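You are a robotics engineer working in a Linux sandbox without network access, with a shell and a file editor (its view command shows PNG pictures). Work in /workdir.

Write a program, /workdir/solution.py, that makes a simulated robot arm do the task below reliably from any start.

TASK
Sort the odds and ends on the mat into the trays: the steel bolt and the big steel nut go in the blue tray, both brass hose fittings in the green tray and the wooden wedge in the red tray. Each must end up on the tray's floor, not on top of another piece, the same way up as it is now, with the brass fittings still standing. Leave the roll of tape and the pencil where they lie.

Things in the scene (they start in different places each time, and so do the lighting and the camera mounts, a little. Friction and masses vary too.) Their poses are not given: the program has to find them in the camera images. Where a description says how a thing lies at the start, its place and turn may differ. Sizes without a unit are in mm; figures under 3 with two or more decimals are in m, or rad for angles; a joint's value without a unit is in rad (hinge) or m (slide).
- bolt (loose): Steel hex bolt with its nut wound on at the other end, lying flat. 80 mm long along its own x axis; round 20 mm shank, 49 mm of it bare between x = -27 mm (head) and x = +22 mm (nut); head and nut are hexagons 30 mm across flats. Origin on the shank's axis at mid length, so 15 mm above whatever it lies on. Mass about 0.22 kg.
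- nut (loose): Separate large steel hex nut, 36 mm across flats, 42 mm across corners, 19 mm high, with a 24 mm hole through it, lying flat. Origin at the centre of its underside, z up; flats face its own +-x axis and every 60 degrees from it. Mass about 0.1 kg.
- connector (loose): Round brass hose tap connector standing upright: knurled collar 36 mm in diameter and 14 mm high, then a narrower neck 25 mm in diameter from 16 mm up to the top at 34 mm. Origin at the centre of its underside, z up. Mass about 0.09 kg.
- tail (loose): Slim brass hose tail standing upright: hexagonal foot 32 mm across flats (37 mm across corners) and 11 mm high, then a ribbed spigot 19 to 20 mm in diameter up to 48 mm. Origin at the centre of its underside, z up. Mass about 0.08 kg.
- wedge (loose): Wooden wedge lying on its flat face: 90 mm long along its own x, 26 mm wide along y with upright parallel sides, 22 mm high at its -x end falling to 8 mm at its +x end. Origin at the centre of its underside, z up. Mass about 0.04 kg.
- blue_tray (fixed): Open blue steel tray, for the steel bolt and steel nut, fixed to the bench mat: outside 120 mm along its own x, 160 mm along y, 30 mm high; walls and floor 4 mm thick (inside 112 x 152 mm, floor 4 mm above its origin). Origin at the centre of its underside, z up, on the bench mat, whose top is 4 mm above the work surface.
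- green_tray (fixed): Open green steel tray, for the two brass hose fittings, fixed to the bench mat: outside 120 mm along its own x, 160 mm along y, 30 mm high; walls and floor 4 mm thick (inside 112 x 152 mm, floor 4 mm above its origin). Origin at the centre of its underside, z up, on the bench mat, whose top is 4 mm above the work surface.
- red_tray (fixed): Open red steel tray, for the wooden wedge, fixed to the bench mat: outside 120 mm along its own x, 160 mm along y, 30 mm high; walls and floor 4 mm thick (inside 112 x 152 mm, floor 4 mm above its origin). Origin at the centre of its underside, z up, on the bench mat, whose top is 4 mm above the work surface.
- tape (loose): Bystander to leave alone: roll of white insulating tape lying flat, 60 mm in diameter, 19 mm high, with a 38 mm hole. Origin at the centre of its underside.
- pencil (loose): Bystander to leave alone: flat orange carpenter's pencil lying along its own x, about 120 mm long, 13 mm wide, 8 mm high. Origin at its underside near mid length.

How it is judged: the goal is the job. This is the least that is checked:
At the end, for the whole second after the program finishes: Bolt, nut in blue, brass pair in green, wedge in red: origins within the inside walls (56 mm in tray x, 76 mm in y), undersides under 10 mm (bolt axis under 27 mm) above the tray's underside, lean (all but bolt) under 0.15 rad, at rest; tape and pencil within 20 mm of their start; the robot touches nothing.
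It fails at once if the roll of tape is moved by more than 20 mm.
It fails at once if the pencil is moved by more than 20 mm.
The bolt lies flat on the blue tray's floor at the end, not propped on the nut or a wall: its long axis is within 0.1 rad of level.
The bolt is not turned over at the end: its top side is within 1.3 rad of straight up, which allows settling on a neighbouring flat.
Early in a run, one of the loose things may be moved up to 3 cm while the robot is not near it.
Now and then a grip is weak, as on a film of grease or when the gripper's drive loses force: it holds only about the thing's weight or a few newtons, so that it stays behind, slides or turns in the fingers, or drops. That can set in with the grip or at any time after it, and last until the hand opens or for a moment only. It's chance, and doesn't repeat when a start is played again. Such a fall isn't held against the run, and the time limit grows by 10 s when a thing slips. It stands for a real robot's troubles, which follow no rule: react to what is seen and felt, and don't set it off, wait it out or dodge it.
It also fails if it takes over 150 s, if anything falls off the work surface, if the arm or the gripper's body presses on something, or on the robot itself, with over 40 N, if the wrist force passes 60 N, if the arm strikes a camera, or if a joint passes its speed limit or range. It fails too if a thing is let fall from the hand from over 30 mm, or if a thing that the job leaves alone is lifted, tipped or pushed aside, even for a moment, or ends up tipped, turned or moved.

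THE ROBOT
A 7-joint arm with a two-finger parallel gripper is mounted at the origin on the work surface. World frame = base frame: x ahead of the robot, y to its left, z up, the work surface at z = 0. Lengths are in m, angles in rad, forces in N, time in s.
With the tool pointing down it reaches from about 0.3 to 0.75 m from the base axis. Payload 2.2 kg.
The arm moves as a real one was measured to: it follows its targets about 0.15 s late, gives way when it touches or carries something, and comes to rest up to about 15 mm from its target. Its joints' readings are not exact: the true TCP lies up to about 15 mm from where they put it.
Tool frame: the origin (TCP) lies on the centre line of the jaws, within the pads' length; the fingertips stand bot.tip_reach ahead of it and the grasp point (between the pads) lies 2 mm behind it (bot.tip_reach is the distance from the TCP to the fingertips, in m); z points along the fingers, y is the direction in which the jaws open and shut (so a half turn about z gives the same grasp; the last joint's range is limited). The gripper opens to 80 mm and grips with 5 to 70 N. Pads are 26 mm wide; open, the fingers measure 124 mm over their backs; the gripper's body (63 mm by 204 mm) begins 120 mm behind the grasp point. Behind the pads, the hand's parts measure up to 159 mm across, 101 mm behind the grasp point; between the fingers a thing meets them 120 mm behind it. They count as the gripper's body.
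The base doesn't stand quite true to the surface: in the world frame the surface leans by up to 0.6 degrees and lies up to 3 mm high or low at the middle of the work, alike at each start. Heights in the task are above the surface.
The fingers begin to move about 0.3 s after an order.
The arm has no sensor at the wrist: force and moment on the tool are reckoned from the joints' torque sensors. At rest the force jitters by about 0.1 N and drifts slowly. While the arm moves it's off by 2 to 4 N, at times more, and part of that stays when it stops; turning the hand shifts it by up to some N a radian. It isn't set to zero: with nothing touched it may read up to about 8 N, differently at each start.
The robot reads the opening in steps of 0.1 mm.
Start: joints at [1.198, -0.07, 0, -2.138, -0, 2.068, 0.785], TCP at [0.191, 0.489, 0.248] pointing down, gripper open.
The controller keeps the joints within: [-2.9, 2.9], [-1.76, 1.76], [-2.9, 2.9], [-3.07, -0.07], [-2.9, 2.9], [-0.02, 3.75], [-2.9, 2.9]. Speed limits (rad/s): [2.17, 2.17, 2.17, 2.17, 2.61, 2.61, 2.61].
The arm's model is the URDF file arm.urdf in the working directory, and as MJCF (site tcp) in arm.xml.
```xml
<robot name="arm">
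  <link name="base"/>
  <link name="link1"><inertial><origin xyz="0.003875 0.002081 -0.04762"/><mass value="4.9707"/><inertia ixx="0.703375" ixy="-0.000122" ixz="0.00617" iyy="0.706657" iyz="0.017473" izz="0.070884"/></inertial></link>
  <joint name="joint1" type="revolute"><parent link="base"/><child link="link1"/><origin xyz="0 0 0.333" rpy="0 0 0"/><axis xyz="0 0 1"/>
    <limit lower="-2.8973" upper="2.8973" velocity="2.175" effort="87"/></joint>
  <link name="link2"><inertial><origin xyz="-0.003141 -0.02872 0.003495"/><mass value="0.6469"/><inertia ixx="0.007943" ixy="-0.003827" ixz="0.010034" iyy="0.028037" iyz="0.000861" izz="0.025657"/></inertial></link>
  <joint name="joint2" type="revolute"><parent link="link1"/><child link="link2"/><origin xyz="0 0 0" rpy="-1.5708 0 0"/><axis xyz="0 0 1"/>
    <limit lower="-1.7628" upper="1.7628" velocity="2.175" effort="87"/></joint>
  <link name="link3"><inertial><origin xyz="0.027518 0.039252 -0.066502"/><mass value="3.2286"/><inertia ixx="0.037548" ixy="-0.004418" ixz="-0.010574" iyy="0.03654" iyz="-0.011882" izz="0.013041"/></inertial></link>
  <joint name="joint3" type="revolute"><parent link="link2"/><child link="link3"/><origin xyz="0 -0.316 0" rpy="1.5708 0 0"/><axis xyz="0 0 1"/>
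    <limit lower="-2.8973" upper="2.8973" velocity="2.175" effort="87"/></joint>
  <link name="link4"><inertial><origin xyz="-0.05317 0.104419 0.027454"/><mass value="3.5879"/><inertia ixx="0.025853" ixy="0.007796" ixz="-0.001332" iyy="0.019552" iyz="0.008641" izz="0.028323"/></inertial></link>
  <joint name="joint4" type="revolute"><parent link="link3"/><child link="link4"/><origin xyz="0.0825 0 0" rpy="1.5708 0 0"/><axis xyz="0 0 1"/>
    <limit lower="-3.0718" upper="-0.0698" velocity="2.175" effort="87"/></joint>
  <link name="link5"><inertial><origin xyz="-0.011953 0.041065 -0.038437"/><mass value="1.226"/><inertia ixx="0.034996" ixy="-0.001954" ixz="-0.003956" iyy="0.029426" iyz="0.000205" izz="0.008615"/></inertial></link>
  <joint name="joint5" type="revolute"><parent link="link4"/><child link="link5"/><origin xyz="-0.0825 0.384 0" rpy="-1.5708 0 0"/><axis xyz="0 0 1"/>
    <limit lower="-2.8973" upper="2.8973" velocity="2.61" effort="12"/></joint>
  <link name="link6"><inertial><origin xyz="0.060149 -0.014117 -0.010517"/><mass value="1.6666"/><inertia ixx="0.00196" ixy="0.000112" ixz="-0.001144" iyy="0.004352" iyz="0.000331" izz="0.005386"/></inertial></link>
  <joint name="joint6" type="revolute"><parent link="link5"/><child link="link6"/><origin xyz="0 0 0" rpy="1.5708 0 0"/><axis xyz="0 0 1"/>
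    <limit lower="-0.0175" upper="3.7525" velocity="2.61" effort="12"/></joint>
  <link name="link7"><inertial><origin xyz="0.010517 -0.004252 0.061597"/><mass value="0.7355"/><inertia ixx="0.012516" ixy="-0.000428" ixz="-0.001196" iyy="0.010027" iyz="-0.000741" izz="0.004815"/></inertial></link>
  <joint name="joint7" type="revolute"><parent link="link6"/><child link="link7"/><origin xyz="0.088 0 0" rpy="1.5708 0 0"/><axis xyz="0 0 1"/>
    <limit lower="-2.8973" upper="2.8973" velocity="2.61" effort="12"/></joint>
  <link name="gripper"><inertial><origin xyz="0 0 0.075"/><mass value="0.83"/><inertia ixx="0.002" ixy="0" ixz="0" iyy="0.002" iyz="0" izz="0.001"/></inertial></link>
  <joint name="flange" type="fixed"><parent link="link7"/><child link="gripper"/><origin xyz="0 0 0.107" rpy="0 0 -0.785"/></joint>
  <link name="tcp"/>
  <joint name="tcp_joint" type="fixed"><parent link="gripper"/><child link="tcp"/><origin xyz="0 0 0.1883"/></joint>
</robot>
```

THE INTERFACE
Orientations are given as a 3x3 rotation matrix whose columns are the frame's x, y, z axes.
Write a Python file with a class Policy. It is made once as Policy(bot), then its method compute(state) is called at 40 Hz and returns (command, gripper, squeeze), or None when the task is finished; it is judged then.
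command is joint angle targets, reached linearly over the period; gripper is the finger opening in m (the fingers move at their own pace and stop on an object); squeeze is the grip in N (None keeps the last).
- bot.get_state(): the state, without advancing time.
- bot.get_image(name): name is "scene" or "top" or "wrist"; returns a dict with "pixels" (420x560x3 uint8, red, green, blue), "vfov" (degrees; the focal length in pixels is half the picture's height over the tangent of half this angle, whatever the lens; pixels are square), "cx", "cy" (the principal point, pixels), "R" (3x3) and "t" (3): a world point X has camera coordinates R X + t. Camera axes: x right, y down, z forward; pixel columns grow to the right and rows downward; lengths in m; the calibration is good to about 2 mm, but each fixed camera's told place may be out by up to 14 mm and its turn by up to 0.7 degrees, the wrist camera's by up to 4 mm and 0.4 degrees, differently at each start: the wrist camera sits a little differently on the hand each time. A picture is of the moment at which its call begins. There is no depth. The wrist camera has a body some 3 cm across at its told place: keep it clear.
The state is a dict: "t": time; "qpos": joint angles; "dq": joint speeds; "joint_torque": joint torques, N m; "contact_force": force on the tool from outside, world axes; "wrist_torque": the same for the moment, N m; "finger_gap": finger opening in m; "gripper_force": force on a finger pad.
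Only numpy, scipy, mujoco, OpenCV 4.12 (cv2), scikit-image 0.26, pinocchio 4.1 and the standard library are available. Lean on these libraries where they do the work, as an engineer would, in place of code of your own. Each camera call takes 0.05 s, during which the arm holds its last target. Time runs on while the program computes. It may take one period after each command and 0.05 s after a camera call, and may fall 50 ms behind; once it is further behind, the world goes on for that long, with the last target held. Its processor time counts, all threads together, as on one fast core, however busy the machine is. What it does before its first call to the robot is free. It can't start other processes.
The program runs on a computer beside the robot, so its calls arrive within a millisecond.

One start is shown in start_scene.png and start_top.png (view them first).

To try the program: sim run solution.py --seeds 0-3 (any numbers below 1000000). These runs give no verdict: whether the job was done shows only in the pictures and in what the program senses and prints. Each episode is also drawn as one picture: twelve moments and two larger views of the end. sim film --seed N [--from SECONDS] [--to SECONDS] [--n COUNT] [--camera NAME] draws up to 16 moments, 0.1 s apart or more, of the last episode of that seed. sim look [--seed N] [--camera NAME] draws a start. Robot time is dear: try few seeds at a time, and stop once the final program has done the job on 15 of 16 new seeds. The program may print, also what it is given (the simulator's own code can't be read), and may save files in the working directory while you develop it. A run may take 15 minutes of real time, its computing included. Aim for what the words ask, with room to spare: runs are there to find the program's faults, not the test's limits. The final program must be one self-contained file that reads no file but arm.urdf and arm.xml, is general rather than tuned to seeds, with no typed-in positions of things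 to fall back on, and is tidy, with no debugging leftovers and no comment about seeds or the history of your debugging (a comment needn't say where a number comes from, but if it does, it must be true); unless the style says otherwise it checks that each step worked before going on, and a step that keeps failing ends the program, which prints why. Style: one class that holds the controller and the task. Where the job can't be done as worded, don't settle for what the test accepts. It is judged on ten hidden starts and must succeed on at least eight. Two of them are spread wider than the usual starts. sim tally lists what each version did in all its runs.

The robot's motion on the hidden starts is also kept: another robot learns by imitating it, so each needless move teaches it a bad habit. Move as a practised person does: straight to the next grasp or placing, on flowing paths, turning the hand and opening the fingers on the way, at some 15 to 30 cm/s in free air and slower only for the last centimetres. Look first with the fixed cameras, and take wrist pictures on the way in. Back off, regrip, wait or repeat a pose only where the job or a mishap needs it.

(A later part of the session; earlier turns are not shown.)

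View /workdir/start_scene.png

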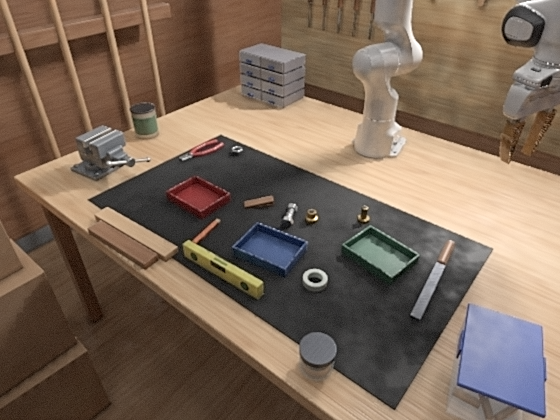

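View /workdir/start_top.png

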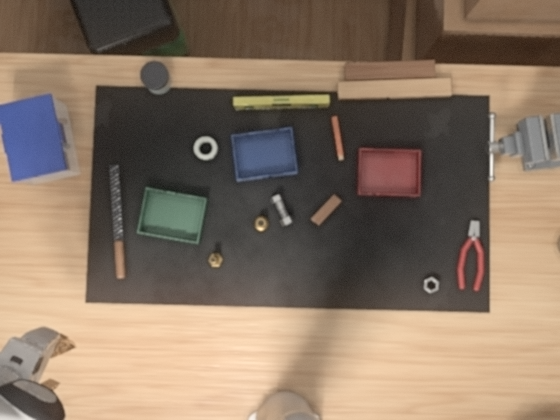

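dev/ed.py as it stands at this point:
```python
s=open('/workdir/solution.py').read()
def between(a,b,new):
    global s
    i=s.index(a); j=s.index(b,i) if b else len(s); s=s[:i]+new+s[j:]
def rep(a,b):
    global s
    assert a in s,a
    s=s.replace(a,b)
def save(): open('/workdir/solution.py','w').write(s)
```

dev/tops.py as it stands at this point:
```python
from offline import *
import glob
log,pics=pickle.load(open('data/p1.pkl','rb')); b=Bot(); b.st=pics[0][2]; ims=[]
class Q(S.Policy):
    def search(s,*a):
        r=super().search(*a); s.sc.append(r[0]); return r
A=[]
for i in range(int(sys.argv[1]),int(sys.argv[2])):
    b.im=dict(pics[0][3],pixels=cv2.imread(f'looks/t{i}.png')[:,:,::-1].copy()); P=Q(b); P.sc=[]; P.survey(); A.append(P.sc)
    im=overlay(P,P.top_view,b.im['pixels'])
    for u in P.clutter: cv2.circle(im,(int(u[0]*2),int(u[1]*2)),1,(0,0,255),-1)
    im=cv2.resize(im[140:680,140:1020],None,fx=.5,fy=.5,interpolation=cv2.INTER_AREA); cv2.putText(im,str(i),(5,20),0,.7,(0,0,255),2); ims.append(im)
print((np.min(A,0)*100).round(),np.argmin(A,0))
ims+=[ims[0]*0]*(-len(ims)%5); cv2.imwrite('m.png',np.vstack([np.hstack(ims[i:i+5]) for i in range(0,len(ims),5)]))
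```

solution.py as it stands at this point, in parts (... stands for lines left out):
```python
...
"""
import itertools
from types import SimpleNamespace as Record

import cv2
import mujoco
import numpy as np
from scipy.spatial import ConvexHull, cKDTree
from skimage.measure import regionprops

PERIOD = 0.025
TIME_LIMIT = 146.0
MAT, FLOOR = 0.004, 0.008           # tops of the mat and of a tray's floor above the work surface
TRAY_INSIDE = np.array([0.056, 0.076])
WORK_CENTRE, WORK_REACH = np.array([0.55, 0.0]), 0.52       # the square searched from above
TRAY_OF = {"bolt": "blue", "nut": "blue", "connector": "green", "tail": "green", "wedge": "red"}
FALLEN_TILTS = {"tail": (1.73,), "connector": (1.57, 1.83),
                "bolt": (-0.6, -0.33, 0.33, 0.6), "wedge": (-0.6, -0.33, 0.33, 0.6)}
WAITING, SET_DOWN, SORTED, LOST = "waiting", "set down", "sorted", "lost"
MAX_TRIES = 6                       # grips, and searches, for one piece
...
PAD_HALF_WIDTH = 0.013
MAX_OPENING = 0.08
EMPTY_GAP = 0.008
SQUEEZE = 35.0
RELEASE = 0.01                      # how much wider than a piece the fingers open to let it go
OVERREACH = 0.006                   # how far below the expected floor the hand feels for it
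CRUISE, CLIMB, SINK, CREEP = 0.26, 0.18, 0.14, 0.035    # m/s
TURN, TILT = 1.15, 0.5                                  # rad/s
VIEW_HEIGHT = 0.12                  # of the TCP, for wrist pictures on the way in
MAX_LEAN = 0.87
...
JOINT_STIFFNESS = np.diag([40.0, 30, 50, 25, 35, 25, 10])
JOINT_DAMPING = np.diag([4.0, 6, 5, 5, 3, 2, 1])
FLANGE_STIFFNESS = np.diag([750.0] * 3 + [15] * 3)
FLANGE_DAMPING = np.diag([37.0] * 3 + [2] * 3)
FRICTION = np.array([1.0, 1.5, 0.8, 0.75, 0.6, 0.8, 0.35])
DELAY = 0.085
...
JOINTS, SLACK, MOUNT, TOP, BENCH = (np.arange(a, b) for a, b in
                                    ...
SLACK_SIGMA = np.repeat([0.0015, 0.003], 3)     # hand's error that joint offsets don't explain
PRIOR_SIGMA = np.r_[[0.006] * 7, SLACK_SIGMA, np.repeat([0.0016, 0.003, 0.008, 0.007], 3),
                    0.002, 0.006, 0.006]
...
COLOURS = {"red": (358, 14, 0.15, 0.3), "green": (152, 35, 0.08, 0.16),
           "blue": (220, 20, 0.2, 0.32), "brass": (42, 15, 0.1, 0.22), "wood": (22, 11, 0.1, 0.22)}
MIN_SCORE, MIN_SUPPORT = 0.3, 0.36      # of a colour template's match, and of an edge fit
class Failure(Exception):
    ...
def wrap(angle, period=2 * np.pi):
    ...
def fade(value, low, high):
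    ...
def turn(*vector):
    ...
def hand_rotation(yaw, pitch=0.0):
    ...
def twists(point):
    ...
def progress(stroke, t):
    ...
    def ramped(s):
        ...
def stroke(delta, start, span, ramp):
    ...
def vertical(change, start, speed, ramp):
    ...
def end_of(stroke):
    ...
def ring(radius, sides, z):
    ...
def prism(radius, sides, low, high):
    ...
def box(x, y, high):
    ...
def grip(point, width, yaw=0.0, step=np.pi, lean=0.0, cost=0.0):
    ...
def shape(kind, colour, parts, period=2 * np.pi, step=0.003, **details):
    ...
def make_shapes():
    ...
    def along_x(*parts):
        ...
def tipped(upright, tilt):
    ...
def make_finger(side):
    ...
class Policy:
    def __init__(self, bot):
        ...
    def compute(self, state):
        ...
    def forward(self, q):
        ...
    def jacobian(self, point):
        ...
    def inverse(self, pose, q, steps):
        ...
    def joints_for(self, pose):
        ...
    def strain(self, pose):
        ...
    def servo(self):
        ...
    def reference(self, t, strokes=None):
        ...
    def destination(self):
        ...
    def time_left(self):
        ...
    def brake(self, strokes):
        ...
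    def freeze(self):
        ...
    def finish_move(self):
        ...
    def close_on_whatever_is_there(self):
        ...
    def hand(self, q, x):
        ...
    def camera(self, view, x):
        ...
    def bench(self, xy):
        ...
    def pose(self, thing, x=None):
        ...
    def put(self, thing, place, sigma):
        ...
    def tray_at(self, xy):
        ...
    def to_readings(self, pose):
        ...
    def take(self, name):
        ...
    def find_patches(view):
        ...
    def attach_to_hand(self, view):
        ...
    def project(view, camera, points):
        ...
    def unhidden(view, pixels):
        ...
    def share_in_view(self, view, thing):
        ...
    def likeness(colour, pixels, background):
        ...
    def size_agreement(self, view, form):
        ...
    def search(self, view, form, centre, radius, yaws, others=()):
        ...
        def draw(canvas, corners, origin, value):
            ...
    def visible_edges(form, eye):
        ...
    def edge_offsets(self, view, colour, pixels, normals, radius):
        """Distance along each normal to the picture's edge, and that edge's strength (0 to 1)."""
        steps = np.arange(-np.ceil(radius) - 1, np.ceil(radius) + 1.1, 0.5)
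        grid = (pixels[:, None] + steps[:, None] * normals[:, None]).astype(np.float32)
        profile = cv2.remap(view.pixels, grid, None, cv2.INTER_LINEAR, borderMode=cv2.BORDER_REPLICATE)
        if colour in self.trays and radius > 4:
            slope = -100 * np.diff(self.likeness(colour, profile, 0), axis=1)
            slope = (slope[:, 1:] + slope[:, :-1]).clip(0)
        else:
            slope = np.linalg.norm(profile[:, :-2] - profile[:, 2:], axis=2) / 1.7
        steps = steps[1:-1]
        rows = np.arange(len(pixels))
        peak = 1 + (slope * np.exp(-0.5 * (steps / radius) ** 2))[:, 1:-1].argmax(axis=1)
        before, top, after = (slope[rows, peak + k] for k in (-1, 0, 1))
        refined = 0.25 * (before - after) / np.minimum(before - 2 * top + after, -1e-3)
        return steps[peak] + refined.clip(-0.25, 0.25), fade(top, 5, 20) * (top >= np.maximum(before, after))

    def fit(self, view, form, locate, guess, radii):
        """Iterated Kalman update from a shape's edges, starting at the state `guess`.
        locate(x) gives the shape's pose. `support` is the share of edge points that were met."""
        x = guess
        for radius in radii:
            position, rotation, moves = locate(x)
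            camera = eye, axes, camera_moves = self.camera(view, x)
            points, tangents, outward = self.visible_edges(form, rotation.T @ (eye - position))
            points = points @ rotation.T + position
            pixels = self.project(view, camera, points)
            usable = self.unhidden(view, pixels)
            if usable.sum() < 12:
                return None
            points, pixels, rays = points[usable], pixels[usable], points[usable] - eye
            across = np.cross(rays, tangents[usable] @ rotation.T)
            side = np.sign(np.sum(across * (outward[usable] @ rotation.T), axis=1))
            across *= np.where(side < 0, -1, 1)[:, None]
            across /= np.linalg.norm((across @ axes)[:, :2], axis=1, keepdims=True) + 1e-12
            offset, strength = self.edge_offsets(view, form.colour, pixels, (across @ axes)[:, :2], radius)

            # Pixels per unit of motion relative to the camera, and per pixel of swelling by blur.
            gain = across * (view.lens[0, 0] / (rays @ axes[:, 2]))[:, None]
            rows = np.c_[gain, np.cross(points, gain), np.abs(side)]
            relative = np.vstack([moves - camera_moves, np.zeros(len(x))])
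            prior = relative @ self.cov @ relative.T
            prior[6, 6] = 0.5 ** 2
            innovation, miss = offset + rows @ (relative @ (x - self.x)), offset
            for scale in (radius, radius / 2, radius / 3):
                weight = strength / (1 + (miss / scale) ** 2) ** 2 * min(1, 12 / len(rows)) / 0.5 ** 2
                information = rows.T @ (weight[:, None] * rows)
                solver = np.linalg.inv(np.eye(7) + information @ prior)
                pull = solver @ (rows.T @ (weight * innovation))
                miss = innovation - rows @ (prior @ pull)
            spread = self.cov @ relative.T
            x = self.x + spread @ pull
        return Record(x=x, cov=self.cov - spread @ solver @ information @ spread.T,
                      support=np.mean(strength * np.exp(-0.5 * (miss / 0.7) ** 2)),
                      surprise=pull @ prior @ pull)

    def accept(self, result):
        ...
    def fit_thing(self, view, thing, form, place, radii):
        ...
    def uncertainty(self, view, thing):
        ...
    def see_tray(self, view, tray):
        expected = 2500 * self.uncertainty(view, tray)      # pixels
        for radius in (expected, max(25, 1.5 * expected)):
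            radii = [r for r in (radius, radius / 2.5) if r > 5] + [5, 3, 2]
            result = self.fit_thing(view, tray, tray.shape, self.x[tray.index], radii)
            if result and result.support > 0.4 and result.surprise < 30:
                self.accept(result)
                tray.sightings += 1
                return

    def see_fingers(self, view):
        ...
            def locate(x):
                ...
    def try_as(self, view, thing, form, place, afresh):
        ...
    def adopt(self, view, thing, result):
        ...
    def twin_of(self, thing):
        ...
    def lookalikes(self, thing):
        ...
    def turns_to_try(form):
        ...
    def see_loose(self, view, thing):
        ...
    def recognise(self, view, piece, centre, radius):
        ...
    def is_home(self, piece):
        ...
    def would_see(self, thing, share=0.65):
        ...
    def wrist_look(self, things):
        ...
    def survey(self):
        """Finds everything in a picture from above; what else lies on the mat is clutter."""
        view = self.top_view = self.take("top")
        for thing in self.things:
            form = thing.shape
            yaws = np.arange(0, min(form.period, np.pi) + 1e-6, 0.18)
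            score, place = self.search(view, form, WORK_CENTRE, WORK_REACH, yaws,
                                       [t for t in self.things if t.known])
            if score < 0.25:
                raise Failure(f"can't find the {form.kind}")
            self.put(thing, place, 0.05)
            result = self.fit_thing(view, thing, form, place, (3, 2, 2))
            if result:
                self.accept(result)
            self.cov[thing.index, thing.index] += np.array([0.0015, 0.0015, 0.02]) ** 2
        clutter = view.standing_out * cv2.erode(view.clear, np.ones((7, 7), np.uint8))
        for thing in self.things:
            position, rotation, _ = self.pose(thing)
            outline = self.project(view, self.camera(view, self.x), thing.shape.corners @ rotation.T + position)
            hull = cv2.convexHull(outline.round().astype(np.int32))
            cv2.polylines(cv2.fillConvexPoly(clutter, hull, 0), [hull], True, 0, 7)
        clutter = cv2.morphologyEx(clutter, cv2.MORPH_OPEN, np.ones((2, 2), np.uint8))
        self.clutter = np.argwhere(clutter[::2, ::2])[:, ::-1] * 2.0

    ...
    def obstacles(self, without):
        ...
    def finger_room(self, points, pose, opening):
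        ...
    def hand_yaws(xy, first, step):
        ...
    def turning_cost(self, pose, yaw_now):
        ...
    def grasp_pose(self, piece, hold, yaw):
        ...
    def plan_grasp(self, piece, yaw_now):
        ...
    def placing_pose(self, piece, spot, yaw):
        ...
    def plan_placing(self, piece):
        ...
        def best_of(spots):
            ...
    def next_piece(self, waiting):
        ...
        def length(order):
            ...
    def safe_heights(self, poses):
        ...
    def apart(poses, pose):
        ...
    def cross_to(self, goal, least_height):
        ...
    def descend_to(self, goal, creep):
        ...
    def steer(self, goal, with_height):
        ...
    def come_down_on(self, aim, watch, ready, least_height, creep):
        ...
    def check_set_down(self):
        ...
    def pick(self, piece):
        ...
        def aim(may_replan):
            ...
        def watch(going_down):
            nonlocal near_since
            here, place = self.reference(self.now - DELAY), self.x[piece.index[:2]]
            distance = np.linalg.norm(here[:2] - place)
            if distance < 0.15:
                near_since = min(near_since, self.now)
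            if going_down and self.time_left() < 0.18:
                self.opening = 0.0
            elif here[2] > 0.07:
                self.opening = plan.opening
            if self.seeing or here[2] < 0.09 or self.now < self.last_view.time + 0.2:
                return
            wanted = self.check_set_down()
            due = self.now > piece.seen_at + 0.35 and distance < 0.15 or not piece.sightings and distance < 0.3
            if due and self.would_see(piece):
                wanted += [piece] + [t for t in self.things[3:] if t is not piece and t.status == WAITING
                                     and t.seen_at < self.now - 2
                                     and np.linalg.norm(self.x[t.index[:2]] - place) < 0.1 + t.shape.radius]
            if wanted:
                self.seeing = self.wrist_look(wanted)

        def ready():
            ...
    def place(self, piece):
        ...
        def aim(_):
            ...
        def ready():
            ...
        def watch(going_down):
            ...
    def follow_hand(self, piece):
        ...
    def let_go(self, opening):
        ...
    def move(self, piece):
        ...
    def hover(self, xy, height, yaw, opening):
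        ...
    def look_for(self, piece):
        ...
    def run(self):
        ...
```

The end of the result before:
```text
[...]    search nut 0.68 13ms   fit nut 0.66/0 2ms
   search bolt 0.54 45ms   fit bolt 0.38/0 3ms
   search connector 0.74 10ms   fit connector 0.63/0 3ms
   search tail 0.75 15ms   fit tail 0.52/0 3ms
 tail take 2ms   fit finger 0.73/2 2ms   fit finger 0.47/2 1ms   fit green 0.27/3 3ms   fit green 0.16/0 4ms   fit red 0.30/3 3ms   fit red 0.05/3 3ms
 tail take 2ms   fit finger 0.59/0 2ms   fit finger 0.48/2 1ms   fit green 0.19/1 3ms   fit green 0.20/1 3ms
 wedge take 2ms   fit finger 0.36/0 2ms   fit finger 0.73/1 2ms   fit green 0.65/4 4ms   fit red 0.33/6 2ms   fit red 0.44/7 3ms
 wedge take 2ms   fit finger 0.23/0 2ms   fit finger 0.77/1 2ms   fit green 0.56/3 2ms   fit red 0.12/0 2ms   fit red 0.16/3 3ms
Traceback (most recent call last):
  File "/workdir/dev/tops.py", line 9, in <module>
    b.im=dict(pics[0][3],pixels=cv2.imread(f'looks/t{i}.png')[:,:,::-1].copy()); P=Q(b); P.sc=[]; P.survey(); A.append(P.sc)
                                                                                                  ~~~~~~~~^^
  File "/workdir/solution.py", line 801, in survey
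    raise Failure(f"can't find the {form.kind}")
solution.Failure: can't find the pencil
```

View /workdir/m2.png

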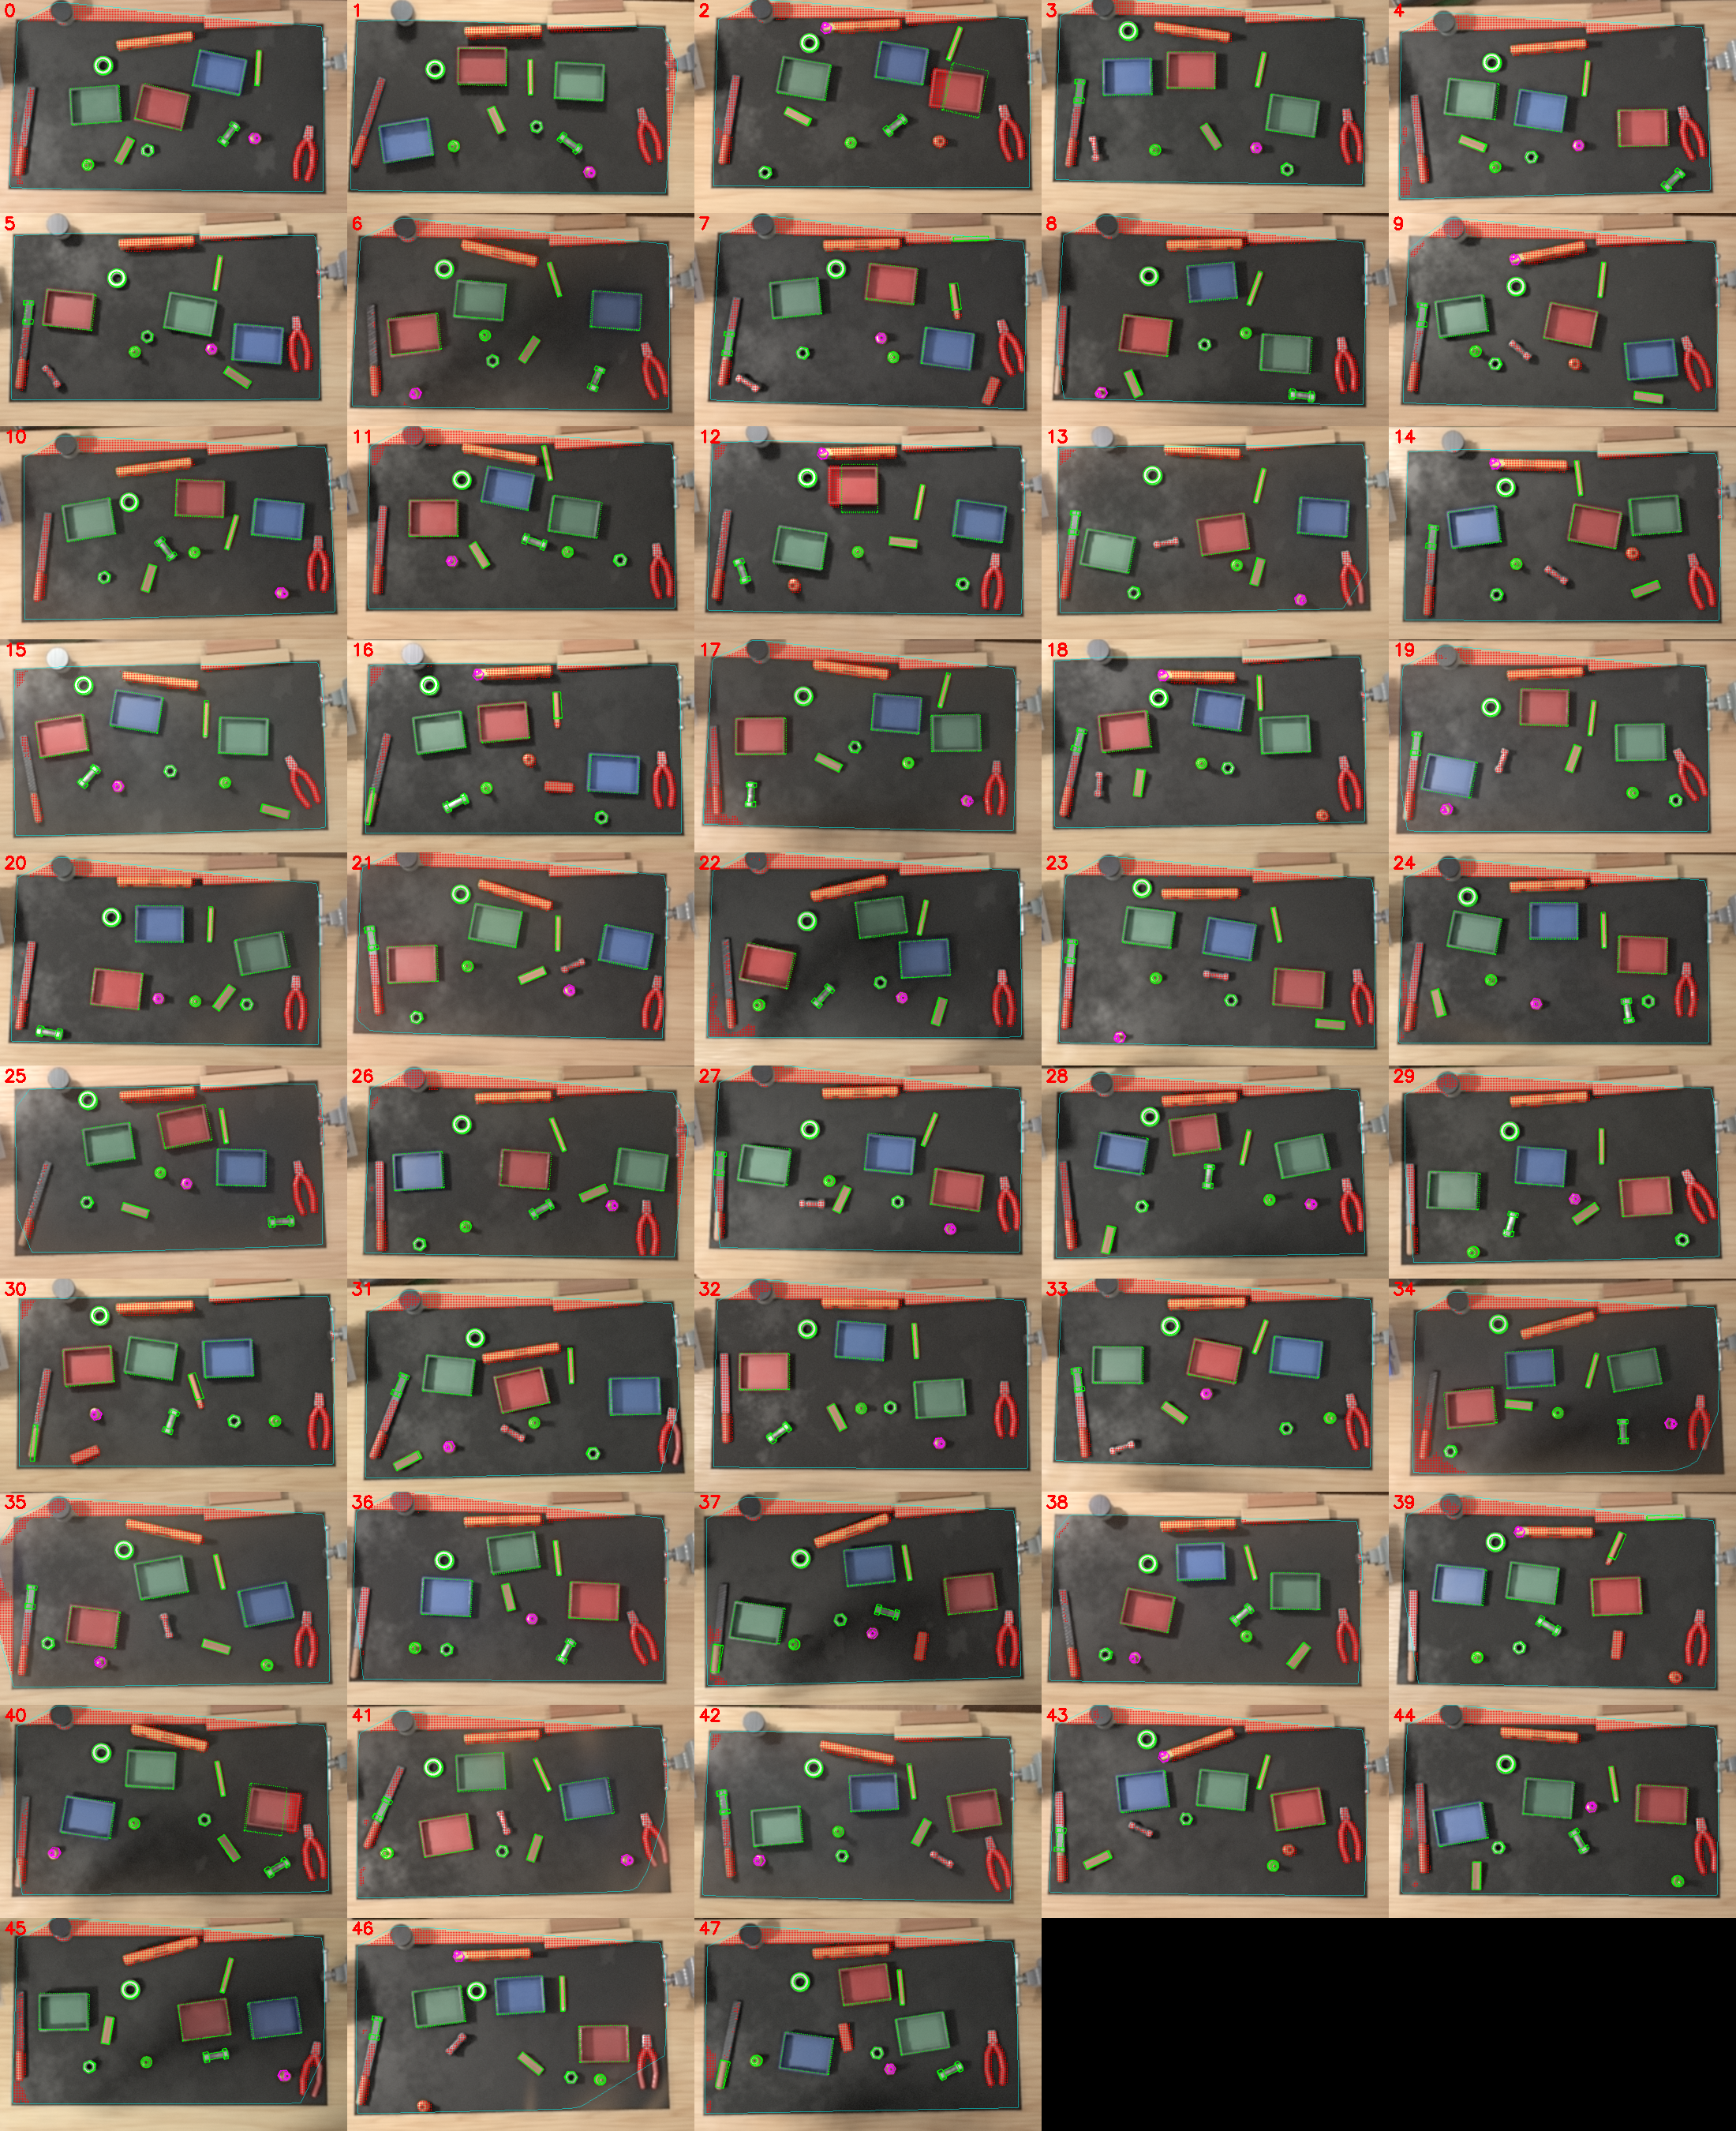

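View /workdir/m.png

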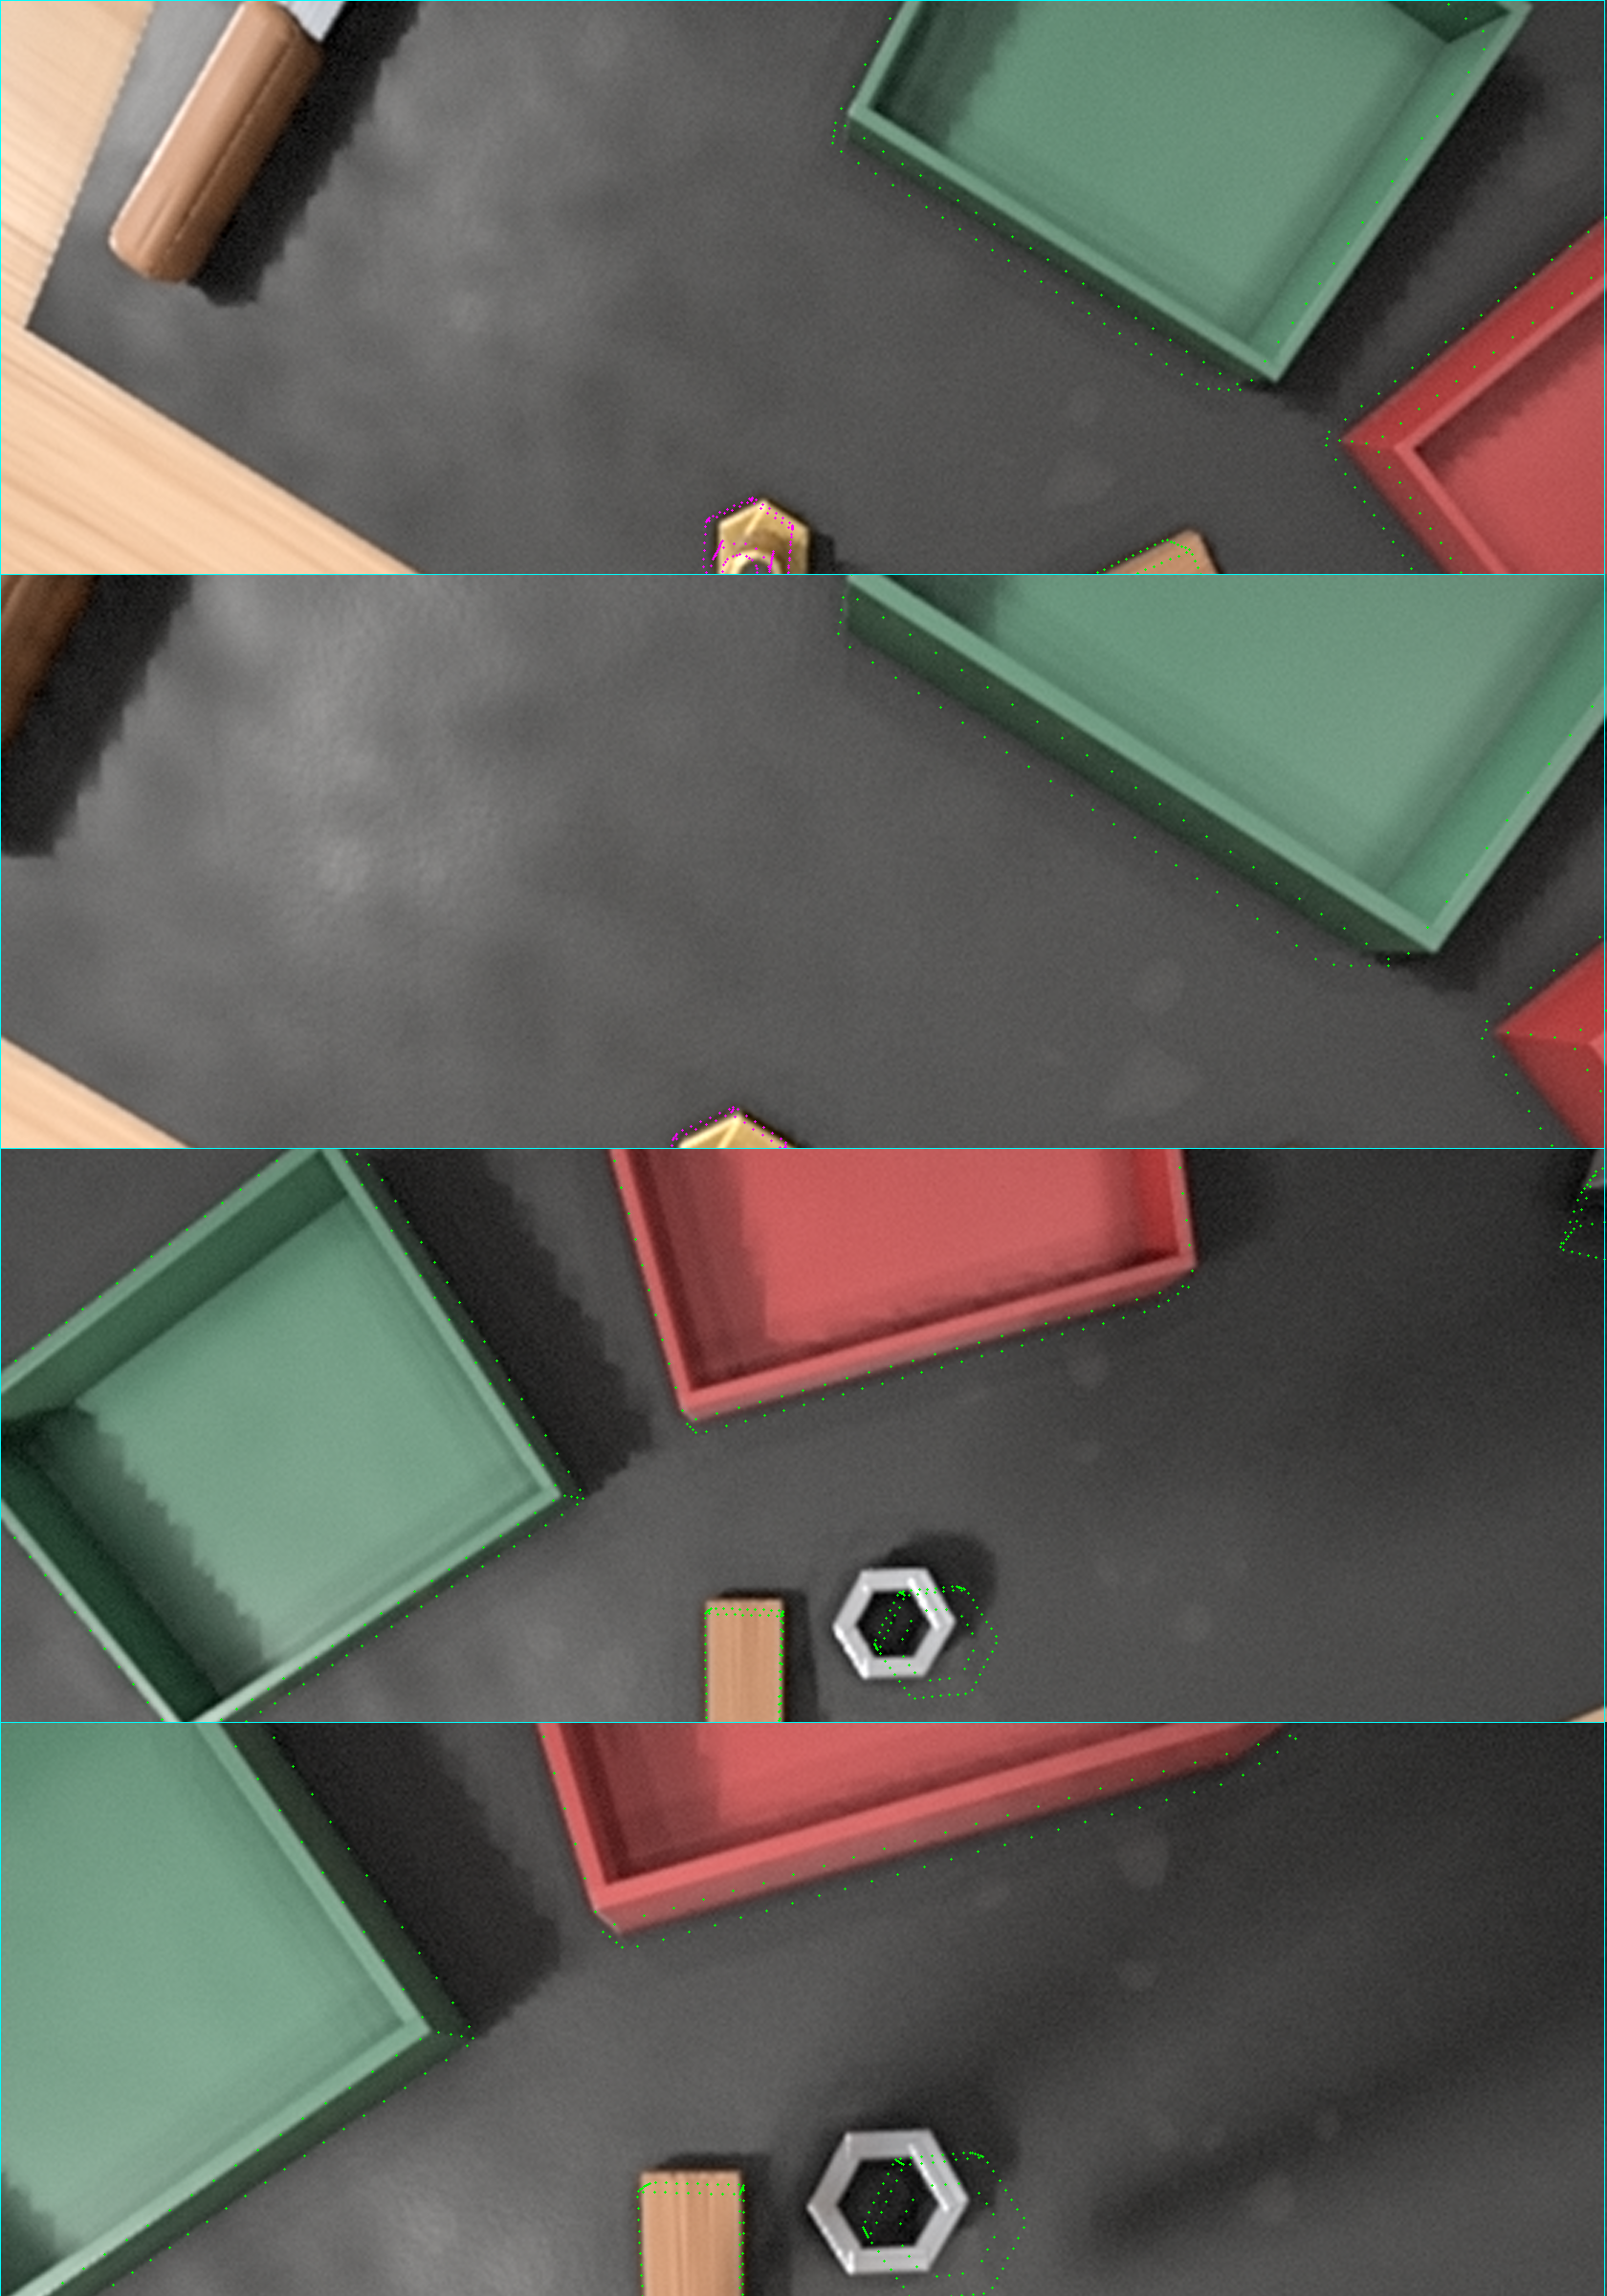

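```bash
cd /workdir; cat > dev/e1.py <<'E'
from ed import *
between("        if colour in self.trays and radius > 4:","        else:\n            slope = np.linalg",'''        if colour in self.trays and radius > 4:     # only where the tray's colour gives way to the mat
            chroma = np.ptp(profile, axis=2) * self.likeness(colour, profile, 0).round()
            beyond = self.likeness(colour, cv2.remap(view.pixels, grid + 7 * normals[:, None].astype(np.float32),
                                                     None, cv2.INTER_LINEAR), 0)
            slope = (-6 * gaussian_filter1d(chroma, 2.5, order=1).clip(None, 0) * (1 - beyond))[:, 1:-1]
''')
rep("from scipy.spatial import","from scipy.ndimage import gaussian_filter1d\nfrom scipy.spatial import")
rep("prior[6, 6] = 0.5 ** 2","prior[6, 6] = 0.5 ** 2")
rep("+ [5, 3, 2]","+ [5, 4, 3, 2]")
rep("""            if score < 0.25:
                raise Failure(f"can't find the {form.kind}")
""","""            if score < 0.15 and (form.kind in TRAY_OF or form.kind in self.trays):
                raise Failure(f"can't find the {form.kind}")
            if score < 0.3 and form.kind in ("tape", "pencil"):
                continue
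""")
rep("        for thing in self.things:\n            position, rotation, _ = self.pose(thing)\n            outline","        for thing in (t for t in self.things if t.known):\n            position, rotation, _ = self.pose(thing)\n            outline")
rep("if t is not piece and t.status == WAITING\n","if t is not piece and t.known and t.status == WAITING\n")
save()
E
python dev/e1.py; wc solution.py; grep -n "^    def \|^def " solution.py | awk '{print $3}' | sort | uniq -d; python dev/offline.py | grep -E "green|red|blue|tip" | cut -c1-200;  python dev/tops.py 0 48
```

```text
 1200  7261 63095 solution.py

sides,
start,
   search blue 0.91 47ms   fit blue 0.59/0 3ms
   search green 0.85 45ms   fit green 0.67/0 2ms
   search red 0.89 44ms   fit red 0.51/0 2ms
 tail take 2ms   fit finger 0.73/2 2ms   fit finger 0.47/2 1ms   fit green 0.54/4 5ms   fit red 0.51/4 3ms
tip above mat 132.60542300551862
 tail take 2ms   fit finger 0.60/0 2ms   fit finger 0.50/2 1ms   fit green 0.58/2 2ms
tip above mat 55.900034898889174
 wedge take 3ms   fit finger 0.35/0 2ms   fit finger 0.68/1 1ms   fit green 0.66/1 3ms   fit red 0.68/0 2ms
tip above mat 127.34188146208112
 wedge take 2ms   fit finger 0.24/0 2ms   fit finger 0.80/1 1ms   fit green 0.60/1 2ms
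tip above mat 55.70435938980645
 nut take 2ms   fit green 0.54/1 2ms   fit red 0.68/0 2ms
tip above mat 128.48869834389203
 nut take 2ms   fit red 0.69/0 2ms
tip above mat 55.92654746812209
 bolt take 2ms   fit blue 0.70/2 3ms   fit red 0.57/1 2ms
tip above mat 130.10710491303297
tip above mat 53.92945673769288
 conn take 2ms   fit blue 0.62/1 2ms
tip above mat 127.09535623493818
tip above mat 53.72247112572089
 red take 2ms   fit blue 0.74/1 3ms   fit green 0.64/0 2ms   fit red 0.86/0 2ms
tip above mat 130.45510436722938
tip above mat -1.9636342984698223
[78. 84. 86. 40. 67. 24. 33. 31. 62. 27.] [19 25 30 28 39 28 34 43 23 23]
```

View /workdir/m.png

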